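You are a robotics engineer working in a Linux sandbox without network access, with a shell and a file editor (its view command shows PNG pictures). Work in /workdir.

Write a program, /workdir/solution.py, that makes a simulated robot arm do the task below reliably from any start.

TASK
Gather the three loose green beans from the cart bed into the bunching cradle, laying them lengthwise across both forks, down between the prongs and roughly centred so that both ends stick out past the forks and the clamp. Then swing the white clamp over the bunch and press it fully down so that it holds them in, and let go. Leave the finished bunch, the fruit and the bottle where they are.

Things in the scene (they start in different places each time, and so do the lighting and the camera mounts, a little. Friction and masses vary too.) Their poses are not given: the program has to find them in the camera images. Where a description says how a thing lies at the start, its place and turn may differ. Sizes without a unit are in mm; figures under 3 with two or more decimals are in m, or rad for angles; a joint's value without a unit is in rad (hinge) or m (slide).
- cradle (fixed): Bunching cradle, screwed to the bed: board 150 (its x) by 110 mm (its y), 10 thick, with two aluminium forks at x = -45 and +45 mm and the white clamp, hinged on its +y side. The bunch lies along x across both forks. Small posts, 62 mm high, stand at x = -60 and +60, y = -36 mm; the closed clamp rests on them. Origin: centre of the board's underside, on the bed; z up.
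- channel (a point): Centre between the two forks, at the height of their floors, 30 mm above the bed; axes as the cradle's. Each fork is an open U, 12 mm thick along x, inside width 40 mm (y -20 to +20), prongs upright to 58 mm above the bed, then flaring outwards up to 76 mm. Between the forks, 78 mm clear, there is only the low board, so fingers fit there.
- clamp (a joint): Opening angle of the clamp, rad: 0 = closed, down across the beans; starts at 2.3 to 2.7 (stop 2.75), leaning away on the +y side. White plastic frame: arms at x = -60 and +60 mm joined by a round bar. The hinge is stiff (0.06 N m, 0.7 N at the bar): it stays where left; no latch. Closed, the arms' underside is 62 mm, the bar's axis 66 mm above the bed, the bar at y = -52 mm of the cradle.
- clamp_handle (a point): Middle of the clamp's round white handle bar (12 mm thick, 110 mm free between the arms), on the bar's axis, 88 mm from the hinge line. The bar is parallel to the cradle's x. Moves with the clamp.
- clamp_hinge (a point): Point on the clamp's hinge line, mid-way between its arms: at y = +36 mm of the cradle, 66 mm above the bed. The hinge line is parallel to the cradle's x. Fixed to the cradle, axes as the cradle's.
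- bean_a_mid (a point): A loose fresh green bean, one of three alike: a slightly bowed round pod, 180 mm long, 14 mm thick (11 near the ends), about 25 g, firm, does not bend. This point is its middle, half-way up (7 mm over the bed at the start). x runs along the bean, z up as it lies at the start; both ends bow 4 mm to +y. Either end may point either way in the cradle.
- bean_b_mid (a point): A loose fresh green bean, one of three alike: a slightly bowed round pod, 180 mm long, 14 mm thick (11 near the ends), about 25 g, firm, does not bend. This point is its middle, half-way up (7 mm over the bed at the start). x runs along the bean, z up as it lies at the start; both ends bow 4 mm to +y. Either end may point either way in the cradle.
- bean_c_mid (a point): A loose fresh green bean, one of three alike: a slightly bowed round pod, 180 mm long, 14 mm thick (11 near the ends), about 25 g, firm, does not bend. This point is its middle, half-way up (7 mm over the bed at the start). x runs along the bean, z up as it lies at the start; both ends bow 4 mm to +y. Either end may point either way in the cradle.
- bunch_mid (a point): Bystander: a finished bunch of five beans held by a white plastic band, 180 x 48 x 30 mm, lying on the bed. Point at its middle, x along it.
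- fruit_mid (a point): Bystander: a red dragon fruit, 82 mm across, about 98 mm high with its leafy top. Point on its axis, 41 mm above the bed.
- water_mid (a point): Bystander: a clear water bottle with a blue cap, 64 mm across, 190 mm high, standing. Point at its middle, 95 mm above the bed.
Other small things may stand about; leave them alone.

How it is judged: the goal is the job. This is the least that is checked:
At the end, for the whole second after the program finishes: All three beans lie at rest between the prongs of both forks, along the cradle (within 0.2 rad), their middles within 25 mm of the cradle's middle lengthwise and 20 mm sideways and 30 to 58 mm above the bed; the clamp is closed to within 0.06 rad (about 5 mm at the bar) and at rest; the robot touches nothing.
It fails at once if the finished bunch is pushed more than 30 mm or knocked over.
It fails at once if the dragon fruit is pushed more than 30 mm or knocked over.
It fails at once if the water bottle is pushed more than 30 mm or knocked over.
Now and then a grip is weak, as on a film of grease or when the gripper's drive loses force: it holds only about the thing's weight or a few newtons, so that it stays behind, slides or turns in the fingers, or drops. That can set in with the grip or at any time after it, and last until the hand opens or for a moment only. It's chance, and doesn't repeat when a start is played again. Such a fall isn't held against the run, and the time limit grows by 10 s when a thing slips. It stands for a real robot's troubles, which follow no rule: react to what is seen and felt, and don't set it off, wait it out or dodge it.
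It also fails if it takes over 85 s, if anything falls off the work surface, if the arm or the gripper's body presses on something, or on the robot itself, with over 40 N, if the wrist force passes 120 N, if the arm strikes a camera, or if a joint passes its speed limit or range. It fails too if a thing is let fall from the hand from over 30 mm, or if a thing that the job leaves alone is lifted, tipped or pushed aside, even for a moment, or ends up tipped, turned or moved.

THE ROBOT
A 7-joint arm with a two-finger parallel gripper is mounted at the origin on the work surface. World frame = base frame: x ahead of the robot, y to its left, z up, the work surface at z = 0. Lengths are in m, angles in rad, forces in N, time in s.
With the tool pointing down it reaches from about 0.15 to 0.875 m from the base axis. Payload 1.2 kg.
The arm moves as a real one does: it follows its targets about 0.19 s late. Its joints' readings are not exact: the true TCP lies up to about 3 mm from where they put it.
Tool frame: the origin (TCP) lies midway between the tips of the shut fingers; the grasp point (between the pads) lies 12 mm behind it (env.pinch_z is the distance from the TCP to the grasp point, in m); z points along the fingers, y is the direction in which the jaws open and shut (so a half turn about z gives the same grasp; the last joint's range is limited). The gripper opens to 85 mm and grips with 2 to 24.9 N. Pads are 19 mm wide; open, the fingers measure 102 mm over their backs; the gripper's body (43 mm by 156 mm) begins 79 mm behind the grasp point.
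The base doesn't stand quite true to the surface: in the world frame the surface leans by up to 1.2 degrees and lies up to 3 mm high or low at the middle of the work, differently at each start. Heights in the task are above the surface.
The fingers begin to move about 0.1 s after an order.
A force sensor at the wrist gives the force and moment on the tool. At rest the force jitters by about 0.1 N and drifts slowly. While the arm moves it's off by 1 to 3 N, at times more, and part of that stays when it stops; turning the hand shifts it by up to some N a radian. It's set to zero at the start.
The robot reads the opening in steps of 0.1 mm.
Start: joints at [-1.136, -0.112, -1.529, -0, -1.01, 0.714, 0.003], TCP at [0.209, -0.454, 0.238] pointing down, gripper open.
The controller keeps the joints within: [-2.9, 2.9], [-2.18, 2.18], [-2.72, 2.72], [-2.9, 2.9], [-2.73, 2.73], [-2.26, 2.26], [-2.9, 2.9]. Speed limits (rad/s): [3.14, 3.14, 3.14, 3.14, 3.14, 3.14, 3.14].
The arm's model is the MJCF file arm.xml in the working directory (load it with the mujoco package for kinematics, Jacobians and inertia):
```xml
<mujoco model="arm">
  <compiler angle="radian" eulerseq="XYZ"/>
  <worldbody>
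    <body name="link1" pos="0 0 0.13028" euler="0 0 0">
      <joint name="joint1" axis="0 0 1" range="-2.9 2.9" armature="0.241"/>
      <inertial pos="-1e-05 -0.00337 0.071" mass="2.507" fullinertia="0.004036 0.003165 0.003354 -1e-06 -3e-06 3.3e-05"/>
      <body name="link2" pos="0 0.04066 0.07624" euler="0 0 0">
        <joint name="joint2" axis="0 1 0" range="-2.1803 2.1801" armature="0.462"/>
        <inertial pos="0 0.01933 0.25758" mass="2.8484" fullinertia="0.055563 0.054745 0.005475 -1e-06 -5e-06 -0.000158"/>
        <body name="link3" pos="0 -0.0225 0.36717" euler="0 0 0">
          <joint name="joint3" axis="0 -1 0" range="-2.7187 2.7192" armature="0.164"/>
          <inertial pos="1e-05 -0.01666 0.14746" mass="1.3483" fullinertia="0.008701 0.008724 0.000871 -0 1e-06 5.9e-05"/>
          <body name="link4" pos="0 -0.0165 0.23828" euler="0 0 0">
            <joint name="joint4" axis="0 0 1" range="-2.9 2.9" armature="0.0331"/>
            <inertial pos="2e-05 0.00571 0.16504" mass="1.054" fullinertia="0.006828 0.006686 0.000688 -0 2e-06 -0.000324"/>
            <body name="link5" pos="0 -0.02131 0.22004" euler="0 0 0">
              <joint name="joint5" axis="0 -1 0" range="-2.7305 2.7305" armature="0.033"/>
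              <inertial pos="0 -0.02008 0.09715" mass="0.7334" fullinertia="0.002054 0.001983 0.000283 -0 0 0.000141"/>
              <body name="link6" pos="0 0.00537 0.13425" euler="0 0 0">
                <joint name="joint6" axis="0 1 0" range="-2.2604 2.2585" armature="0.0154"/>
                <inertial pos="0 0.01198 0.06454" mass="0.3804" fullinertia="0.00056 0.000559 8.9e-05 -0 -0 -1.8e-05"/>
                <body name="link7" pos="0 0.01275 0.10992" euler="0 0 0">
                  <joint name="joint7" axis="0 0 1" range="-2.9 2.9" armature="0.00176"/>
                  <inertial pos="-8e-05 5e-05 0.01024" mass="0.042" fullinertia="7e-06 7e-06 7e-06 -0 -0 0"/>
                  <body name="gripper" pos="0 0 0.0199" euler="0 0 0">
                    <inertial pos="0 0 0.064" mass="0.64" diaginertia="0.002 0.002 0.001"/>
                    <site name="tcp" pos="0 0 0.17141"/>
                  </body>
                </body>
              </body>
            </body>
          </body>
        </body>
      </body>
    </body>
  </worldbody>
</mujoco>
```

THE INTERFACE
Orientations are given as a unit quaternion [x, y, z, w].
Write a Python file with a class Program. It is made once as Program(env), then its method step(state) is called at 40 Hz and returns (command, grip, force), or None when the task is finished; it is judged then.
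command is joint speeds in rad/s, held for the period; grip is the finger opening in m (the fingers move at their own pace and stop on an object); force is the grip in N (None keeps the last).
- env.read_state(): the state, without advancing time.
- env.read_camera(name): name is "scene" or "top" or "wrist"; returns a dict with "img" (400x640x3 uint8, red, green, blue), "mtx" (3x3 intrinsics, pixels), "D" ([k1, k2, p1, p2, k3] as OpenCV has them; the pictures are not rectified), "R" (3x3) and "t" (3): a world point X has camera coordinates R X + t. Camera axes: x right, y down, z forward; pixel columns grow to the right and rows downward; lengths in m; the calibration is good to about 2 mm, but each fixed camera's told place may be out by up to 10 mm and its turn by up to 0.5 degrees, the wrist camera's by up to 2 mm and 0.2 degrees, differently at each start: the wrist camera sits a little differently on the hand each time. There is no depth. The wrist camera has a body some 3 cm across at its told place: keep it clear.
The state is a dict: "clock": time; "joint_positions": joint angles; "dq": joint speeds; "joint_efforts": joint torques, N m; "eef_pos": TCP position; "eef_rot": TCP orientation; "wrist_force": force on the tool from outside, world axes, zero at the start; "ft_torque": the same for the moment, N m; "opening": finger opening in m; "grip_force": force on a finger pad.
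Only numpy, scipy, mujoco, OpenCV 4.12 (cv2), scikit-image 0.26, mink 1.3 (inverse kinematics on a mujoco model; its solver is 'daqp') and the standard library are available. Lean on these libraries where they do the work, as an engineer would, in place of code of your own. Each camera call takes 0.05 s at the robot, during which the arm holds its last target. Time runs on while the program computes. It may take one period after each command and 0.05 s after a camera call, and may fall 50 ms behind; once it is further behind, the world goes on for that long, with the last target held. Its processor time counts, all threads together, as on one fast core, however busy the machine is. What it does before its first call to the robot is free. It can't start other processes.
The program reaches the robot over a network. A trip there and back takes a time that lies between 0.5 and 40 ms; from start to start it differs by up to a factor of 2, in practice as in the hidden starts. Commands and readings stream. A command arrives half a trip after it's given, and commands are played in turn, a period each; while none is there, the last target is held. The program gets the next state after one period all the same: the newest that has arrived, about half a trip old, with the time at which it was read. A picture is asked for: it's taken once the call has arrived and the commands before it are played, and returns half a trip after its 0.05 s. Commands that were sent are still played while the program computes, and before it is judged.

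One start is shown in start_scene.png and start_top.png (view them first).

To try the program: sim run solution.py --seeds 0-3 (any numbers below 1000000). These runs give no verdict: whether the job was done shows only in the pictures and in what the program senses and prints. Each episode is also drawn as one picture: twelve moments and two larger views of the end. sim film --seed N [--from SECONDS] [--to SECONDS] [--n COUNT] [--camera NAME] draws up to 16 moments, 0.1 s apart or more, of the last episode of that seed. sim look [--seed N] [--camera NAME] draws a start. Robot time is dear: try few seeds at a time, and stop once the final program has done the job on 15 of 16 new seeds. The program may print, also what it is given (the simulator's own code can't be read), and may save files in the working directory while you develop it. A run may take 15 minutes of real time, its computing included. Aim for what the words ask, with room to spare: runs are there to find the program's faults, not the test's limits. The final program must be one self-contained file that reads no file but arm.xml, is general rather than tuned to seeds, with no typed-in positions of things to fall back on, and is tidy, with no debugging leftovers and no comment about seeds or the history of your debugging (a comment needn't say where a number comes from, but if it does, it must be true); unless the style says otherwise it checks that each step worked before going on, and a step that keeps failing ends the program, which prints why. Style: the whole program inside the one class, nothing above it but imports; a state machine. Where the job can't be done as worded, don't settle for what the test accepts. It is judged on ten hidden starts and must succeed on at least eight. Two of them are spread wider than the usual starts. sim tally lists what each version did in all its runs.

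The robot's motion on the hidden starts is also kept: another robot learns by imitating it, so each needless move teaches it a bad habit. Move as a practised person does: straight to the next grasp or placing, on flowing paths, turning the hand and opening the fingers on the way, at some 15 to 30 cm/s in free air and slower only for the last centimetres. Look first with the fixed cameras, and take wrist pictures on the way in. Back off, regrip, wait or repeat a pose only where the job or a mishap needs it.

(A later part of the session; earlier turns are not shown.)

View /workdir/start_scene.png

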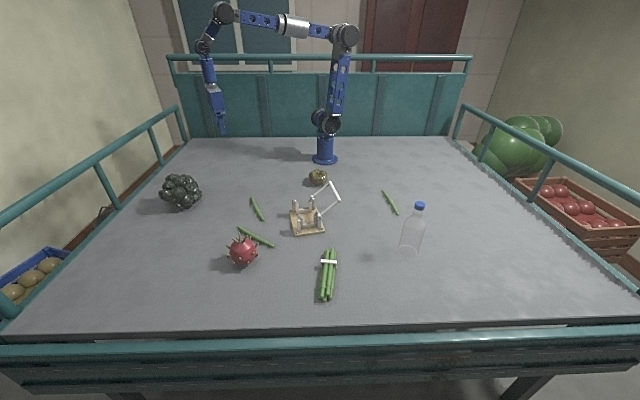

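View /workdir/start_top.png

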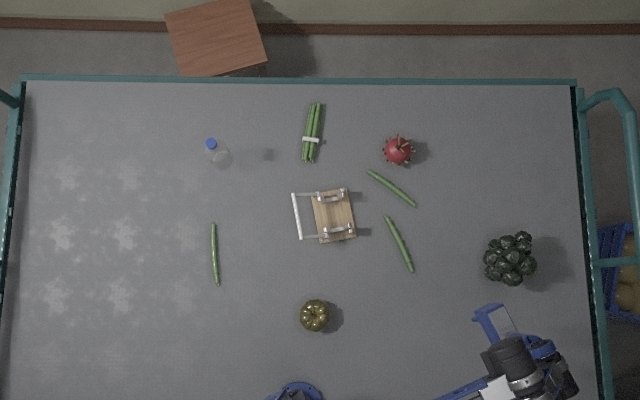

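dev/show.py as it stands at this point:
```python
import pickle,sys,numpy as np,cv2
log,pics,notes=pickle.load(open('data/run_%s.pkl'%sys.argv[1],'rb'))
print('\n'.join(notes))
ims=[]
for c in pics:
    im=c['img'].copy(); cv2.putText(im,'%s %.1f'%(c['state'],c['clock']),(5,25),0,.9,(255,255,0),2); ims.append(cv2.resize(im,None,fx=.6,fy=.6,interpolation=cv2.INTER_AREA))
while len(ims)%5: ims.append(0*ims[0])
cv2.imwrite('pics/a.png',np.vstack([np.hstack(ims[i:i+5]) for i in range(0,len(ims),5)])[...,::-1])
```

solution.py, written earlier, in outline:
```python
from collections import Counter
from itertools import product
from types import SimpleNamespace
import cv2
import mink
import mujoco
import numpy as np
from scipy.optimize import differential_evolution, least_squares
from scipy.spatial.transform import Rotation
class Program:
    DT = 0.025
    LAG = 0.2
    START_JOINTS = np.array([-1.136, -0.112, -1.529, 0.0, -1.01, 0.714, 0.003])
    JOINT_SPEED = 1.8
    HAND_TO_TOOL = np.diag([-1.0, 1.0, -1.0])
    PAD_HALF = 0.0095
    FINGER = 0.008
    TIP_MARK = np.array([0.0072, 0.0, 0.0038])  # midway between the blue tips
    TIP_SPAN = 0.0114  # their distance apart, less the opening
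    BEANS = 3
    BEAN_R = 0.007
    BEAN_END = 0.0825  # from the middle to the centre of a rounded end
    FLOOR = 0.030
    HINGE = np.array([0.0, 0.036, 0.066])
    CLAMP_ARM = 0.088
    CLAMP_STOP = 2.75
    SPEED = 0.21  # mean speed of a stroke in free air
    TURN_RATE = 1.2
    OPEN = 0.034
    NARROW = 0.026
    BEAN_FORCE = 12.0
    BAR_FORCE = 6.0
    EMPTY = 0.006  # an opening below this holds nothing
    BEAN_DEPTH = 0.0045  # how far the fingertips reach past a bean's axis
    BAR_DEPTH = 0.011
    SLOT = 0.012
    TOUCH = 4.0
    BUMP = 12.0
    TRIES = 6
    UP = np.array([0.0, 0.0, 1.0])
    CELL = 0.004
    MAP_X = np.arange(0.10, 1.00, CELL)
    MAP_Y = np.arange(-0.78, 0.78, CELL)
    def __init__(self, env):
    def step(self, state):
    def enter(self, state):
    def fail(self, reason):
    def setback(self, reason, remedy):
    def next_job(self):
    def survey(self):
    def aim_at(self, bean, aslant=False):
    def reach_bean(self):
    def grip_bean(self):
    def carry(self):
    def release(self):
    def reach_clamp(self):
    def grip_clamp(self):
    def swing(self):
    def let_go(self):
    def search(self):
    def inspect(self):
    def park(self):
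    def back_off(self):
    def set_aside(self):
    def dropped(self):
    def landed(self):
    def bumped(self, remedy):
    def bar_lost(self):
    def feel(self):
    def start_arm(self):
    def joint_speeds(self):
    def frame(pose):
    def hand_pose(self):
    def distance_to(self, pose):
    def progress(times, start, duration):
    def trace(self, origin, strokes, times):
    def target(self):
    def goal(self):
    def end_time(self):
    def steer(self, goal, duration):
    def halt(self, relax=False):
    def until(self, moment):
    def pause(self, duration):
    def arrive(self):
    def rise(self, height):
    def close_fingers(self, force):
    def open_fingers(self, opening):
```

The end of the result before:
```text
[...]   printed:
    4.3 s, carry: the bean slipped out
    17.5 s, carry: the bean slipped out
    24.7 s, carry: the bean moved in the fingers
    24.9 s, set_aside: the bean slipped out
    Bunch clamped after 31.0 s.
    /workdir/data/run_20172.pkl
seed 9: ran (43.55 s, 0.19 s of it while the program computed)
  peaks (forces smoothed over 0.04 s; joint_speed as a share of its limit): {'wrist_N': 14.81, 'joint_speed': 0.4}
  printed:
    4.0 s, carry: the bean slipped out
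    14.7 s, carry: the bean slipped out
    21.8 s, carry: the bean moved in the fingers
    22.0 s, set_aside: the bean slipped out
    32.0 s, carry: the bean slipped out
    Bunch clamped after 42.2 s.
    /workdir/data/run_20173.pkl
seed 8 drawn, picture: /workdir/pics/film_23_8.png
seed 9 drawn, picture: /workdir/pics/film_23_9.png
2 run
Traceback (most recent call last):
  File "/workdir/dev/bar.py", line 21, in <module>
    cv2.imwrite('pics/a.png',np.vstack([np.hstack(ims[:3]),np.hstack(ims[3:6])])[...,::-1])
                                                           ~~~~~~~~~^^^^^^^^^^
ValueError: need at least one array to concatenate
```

```bash
cd /workdir; python dev/show.py 20172 | cut -c1-150 | grep -v -E "cradle|stance"; cp pics/a.png pics/c.png; echo; python dev/show.py 20173 | tail -n +48| cut -c1-150
```

View /workdir/pics/c.png

View /workdir/pics/a.png

```text
0.00 -> reach_bean err [-2.5  2.  -5.1] F [0. 0. 0.] op 84.6
0.00   grasp [ 0.     -1.3744  0.    ]
1.92   bean True [ 0.5082 -0.3071  0.007  -1.3937  0.0003  0.0036] z 0.105
2.38   bean True [ 0.5077 -0.3074  0.0077 -1.3928 -0.0005  0.0036] z 0.053
2.90 -> grip_bean err [-0.4 -0.5  2.7] F [-0.9  0.7 -0.5] op 26.0
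3.20 -> carry err [-0.5  0.4 -0.8] F [-0.4  0.9  1. ] op 13.6
3.83 FAULT [-0.1203 -0.2977  0.0509]
4.30 -> search err [ -5.  -63.9  -8.7] F [ 1.  -1.1 -0.9] op 4.1
5.08 -> inspect err [ 0.3  0.  -2.7] F [ 0.8  0.  -0.3] op 20.0
7.47   tri True [ 0.52   -0.236   0.007  -0.9817  0.      0.    ] [ 0.5202 -0.235   0.0132 -0.9817  0.0838  0.0002]
7.47 -> reach_bean err [ 0.4  0.6 -0.6] F [0.3 0.3 0.4] op 84.6
7.47   grasp [ 0.     -0.9817  0.    ]
9.53 -> grip_bean err [-0.6 -1.5  1.8] F [-0.4  1.2 -0.2] op 26.0
9.82 -> carry err [-0.5 -0.  -0.6] F [ 0.7 -0.1  0.6] op 13.5
11.20   held False [-0.0001  0.      0.0051  0.     -0.0009  0.0002] [-0.0005  0.0002  0.0027 -0.0007 -0.0001  0.0004]
11.74   held False [-0.0005  0.0002  0.0027 -0.0007 -0.0001  0.0004] [-0.0005  0.0002  0.0011 -0.0009  0.0003  0.0005]
12.34 -> release err [-0.3  0.1  2.9] F [2.5 1.1 0.6] op 13.5
12.54 -> reach_bean err [-0.2  0.1 -0.3] F [ 2.9  0.6 -0.1] op 16.5
12.54   grasp [0.     0.3272 0.    ]
13.14   laid True 0.0117
14.03   bean True [ 0.4377 -0.1848  0.0087  0.4258  0.0003 -0.0038] z 0.096
14.50   bean True [ 0.4376 -0.1847  0.0086  0.4246  0.0004 -0.0038] z 0.051
15.03 -> grip_bean err [0.3 0.2 2.9] F [3.3 0.1 0.7] op 26.0
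15.32 -> carry err [-0.7  0.4 -1. ] F [3.1 1.  1.2] op 13.6
16.60   held False [ 0.0004  0.      0.0055  0.     -0.0005 -0.0038] [ 0.0002  0.0002  0.0042 -0.0028  0.001  -0.0036]
17.00 FAULT [-0.0051 -0.0138  0.0989]
17.48 -> search err [ 0.4 -0.5  9.3] F [ 2.7 -1.1 -0.8] op 4.1
18.68   laid True 0.0117
18.68 -> reach_bean err [-0.6  1.2 -2.4] F [ 3.2  0.6 -0.4] op 20.0
18.68   grasp [0.    1.309 0.   ]
21.07   bean True [0.3779 0.4678 0.0074 1.2835 0.0003 0.0038] z 0.096
21.53   bean True [0.3779 0.4673 0.0072 1.2827 0.0005 0.0038] z 0.052
22.06 -> grip_bean err [-0.3  0.   2.8] F [ 4.   2.3 -0.7] op 26.0
22.36 -> carry err [-0.3 -0.2 -0.9] F [3.4 2.7 0.8] op 13.6
24.43 FAULT [-0.0198  0.0844  0.132 ]
24.66   held True [0.0003 0.     0.0054 0.     0.0001 0.0038] [ 0.0326 -0.0001 -0.0393  0.0152  0.9148  0.0041]
24.66 -> carry err [-12.9  26.3  11.5] F [ 3.6 -0.1 -1. ] op 19.2
24.66 -> set_aside err [-12.9  26.3  11.5] F [ 3.6 -0.1 -1. ] op 19.2
24.90 -> search err [-2.7  1.6 -6.3] F [3.1 0.1 0.5] op 4.8
25.48   laid True 0.0117
25.48 -> reach_clamp err [ 0.1  0.4 -2.5] F [ 2.9  1.3 -0.7] op 33.8
25.48   bar [0.     0.1954 0.    ]
26.29   clamp 2.75 2.75
26.96 -> grip_clamp err [-0.4  0.1  2.3] F [ 2.5  0.2 -0.1] op 40.0
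27.38 -> swing err [-0.1 -3.4 -1.2] F [ 3.3 -0.4 -0.2] op 11.8
27.78 FAULT [-0.0008  0.1113  0.0926]
29.73 -> let_go err [ 0.8 -0.4  4.6] F [2.7 0.5 6.5] op 11.8
30.96   clamp 0.00 0.00
30.96 -> done err [-0.5 -1.9 -2. ] F [2.6 0.7 0.1] op 20.0

22.04 -> search err [3.5 4.8 3.1] F [-1.1  0.3  0.7] op 4.1
22.69 -> inspect err [ 0.3  0.6 -2.5] F [-0.7  1.1 -0.9] op 33.9
25.13   tri True [ 0.616  -0.052   0.0055  0.8508  0.      0.    ] [ 0.619  -0.0746  0.0482  0.881   0.006  -0.0015]
25.13 -> reach_bean err [ 0.5  0.5 -0.3] F [-1.4  2.1  0.2] op 84.6
25.13   grasp [0.045 0.881 0.2  ]
27.14 -> grip_bean err [0.2 0.3 1.6] F [-1.1  1.1 -0.6] op 26.0
27.42 -> carry err [-0.3  0.1 -0.5] F [-1.2  1.2 -0.2] op 13.6
27.42   stance None
27.42 -> set_aside err [-0.3  0.1 -0.5] F [-1.2  1.2 -0.2] op 13.6
29.62 -> reach_bean err [ 0.  -0.1 -1. ] F [ 0.5  0.3 -0.1] op 16.3
29.62   grasp [ 0.     -0.0619  0.    ]
30.22   bean True [ 0.6004 -0.1715  0.0079 -0.0601  0.0006 -0.0037] z 0.064
30.90   bean True [ 0.6007 -0.1715  0.0076 -0.0606  0.0004 -0.0037] z 0.052
31.40 -> grip_bean err [-0.4 -0.1  2.8] F [-1.4  0.9  0.3] op 26.0
31.68 -> carry err [-1.   0.4 -1. ] F [-0.5  1.1  1. ] op 13.6
31.68   stance [0.     0.1913 0.    ]
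32.05 -> search err [-11.8 -13.8 -43.9] F [0.2 1.7 0.3] op 6.0
33.00 -> reach_bean err [-0.4 -0.8 -2.8] F [-0.   1.4  0.4] op 20.0
33.00   grasp [ 0.     -0.0654  0.    ]
33.48   bean True [ 0.5995 -0.1702  0.0072 -0.0589  0.0003 -0.0038] z 0.123
33.92   bean True [ 0.5994 -0.1702  0.0069 -0.0592  0.0008 -0.0038] z 0.051
34.42 -> grip_bean err [-0.2 -0.4  2.7] F [-0.4  1.3 -0.2] op 26.0
34.70 -> carry err [-0.9  0.3 -1. ] F [-0.2  1.2  1.1] op 13.6
34.70   stance [0.     0.1913 0.    ]
35.77   cradle 5 [ 0.6529 -0.0745 -0.0009  0.1907] at [-0.0361 -0.0429  0.1132]
35.77   held False [ 0.0009  0.      0.0055  0.     -0.0017 -0.0038] [ 0.0006  0.0003  0.0042 -0.0022  0.0004 -0.0036]
36.76 -> release err [-0.6 -1.8  2. ] F [ 0.   2.1 -0.5] op 13.6
36.93 -> reach_clamp err [-0.3 -0.9  0. ] F [-0.3  1.6  0.2] op 16.0
36.93   bar [0.     0.1907 0.    ]
37.56   laid True 0.0113
37.93   clamp 2.65 2.72
38.62 -> grip_clamp err [-0.2 -2.   1.6] F [-0.4  1.2 -0.1] op 40.0
39.02 -> swing err [-0.1 -4.1 -1.7] F [-0.5 -1.1 -2. ] op 11.6
39.39 FAULT [-0.001   0.1101  0.0929]
41.04 -> let_go err [0.  0.1 6.2] F [-1.7  2.   7.1] op 11.8
42.17   clamp 0.00 0.00
42.17 -> done err [-0.2 -0.4 -2.7] F [-1.3  1.3 -0.1] op 20.0
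```

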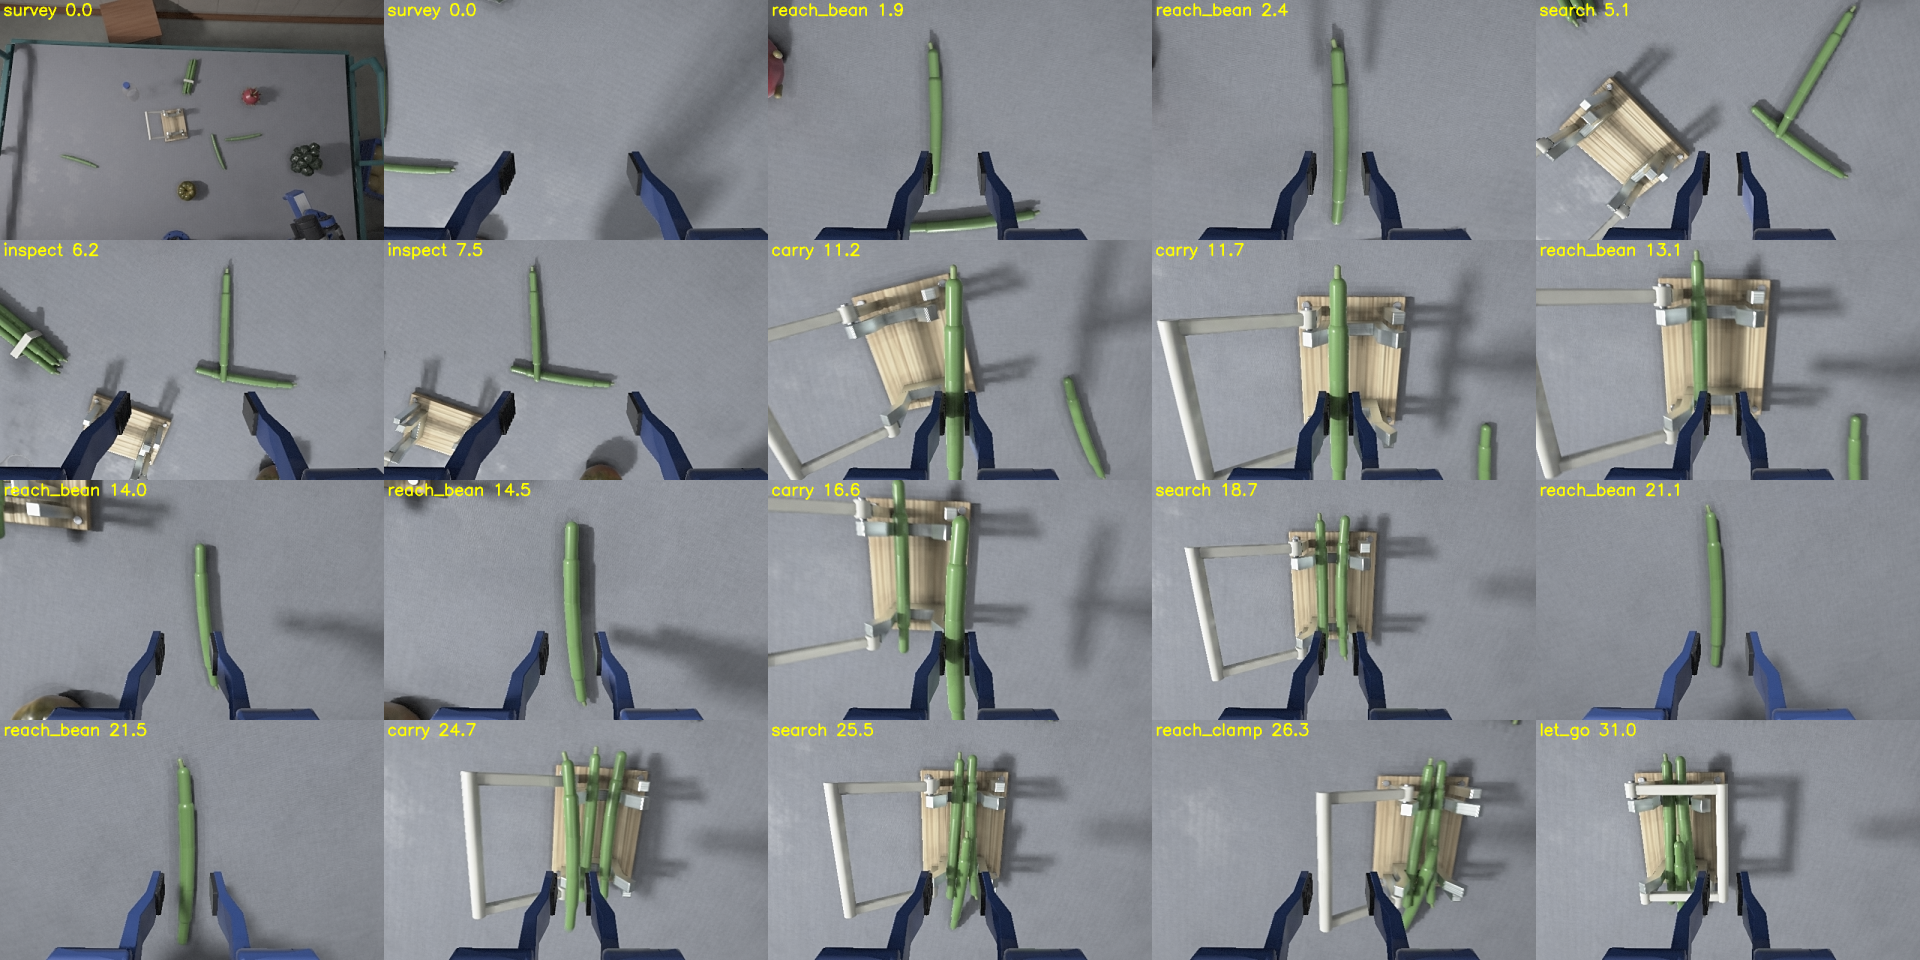

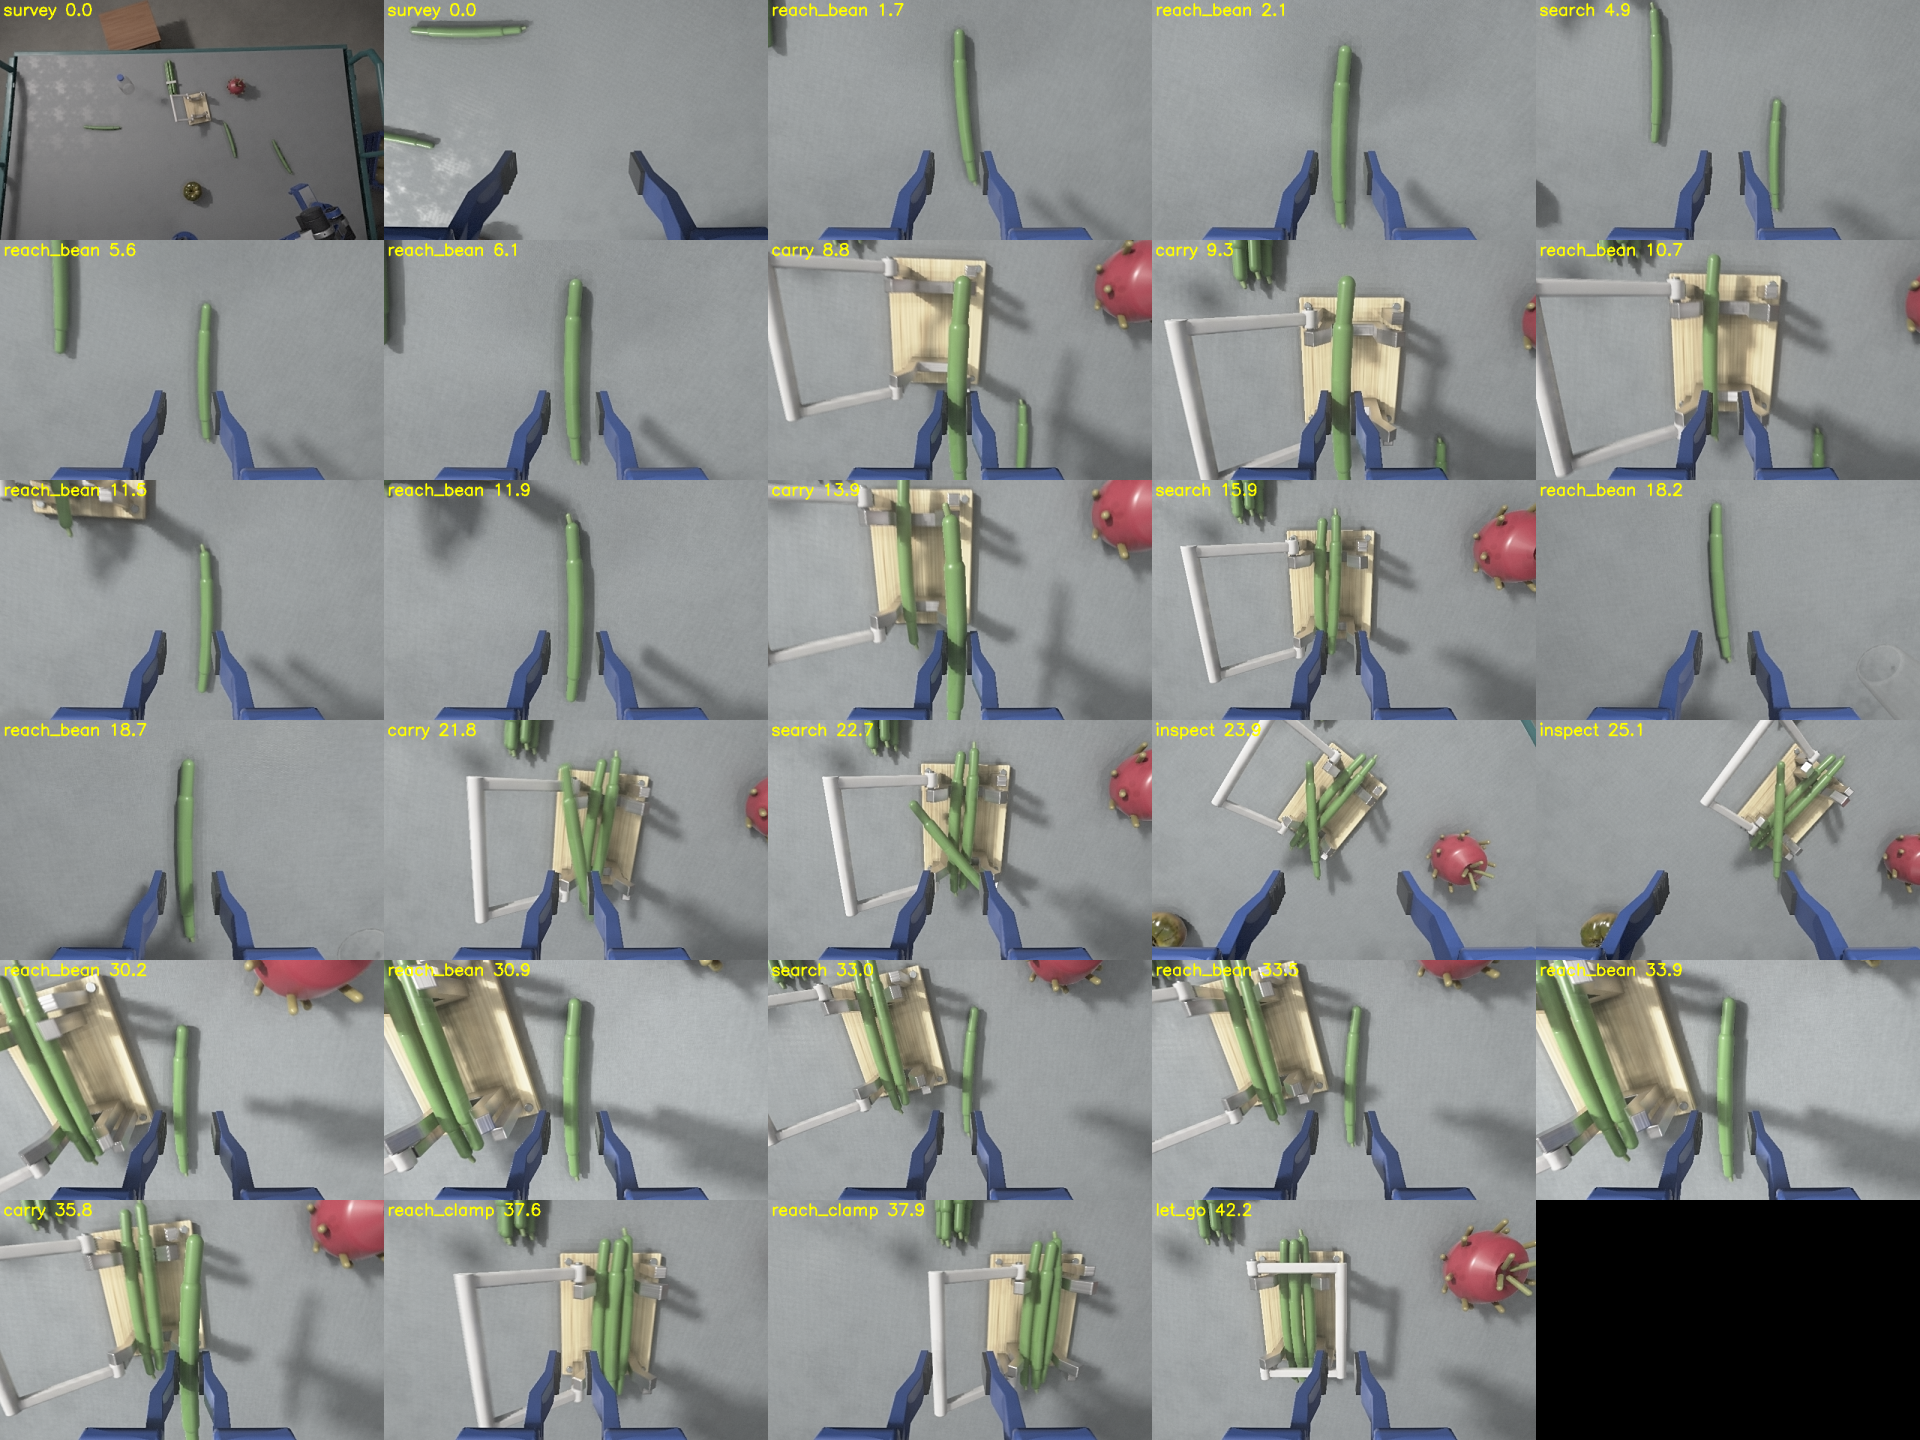

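```bash
cd /workdir; python - <<'E'
import pickle,sys,numpy as np,cv2
sys.path.insert(0,'.')
from solution import Program
np.set_printoptions(precision=1,suppress=True,linewidth=220)
for r in '5184 6389 6386 6388 20172 20173'.split():
    log,pics,notes=pickle.load(open('data/run_%s.pkl'%r,'rb')); d={}
    class E:
        def read_camera(s,n): return d[n]
    p=Program(E()); d['top'],d['wrist']=pics[:2]; p.step(log[0])
    k=[i for i,l in enumerate(log) if l['state']=='swing'][0]; p.cradle=log[k]['cradle']; a=log[k-1]['clamp']
    d['wrist']=[c for c in pics if c['state']=='reach_clamp'][-1]; v=p.look('wrist')
    P=p.cradle_points(p.cradle,p.bar_centre(a)+np.outer(np.arange(-12,13)*1e-3,[0,1,0])+[.03,0,0])
    print(r,round(a,2),p.sample(v,v.white,P[None])[0])
    print('   hand y',np.array([1e3*(p.cradle_coordinates(l['eef_pos'])-p.bar_centre(a))[1] for l in log[k-24:k+8:2]]),'\n   op',np.array([1e3*l['opening'] for l in log[k-24:k+8:2]]))
E
```

```text
5184 2.4 [ 0.   0.1 -0.1 -0.4 -0.3  0.   0.5  0.9  1.1  1.3  1.3  1.3  1.3  1.3  1.3  0.4 -0.  -0.   0.   0.   0.   0.1  0.   0.   0. ]
   hand y [ 0.4  0.3  0.3  0.2  0.2  0.2  0.2  0.2  0.2  0.2  0.2 -1.8 -3.6 -3.7 -3.6 -3.6] 
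   op [40.  40.  40.  40.  40.  40.  40.  39.1 34.8 29.  22.7 16.3 11.8 11.8 11.8 11.8]
6389 2.45 [ 0.1  0.1 -0.1 -0.4 -0.2  0.4  0.8  1.1  1.2  1.3  1.4  1.5  1.5  1.5  1.4  0.4  0.   0.1  0.1  0.1 -0.   0.   0.1  0.1  0.1]
   hand y [ 1.1  0.9  0.7  0.5  0.4  0.4  0.4  0.4  0.4  0.5  0.5 -1.6 -3.6 -3.5 -3.4 -3.4] 
   op [40.  40.  40.  40.  40.  40.  40.  39.1 34.8 29.  22.7 16.3 11.8 11.8 11.8 11.8]
6386 2.38 [-0.   0.   0.1  0.   0.   0.1  0.3  0.6  1.   1.2  1.3  1.3  1.3  1.3  1.3  1.3  1.3  1.1  0.4  0.   0.   0.1  0.   0.   0. ]
   hand y [-1.4 -2.6 -1.7 -1.6 -1.6 -1.6 -1.2 -0.8 -0.6 -0.4 -0.3 -0.6 -2.5 -2.5 -2.4 -2.4] 
   op [40.  40.  40.  40.  40.  40.  40.  39.1 34.8 29.  22.7 16.3 11.8 11.8 11.8 11.8]
6388 2.44 [ 0.1  0.2  0.1  0.  -0.1  0.   0.5  1.   1.2  1.3  1.4  1.4  1.4  1.4  1.4  1.4  1.1  0.3  0.2  0.2  0.2  0.2  0.2  0.3  0.2]
   hand y [-2.1 -1.6 -1.2 -1.1 -1.1 -1.  -0.7 -0.4 -0.1  0.1  0.1 -2.2 -3.9 -3.6 -3.5 -3.4] 
   op [40.  40.  40.  40.  40.  40.  40.  39.1 34.8 29.  22.7 16.3 11.8 11.8 11.8 11.8]
20172 2.75 [-0.  -0.   0.   0.1 -0.  -0.2 -0.   0.4  0.8  1.1  1.4  1.5  1.6  1.6  1.6  1.6  1.6  1.   0.2  0.   0.   0.   0.   0.  -0. ]
   hand y [ 0.2  0.2  0.2  0.2  0.2  0.2  0.2  0.2  0.2  0.2  0.2 -1.8 -3.3 -3.2 -3.2 -3.2] 
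   op [40.  40.  40.  40.  40.  40.  40.  38.5 33.8 28.  21.7 15.3 11.8 11.8 11.8 11.8]
20173 2.72 [ 0.1  0.1  0.1  0.  -0.   0.1  0.5  0.8  0.9  1.   1.1  1.2  1.2  1.2  1.2  1.   0.4  0.1  0.   0.1  0.1  0.1  0.1  0.1  0.1]
   hand y [-3.5 -3.8 -3.  -2.4 -1.9 -1.6 -1.1 -0.8 -0.5 -0.3 -0.1 -2.2 -4.  -3.9 -3.8 -3.7] 
   op [40.  40.  40.  40.  40.  40.  40.  39.1 34.8 29.  22.7 16.3 11.6 11.6 11.6 11.6]
```

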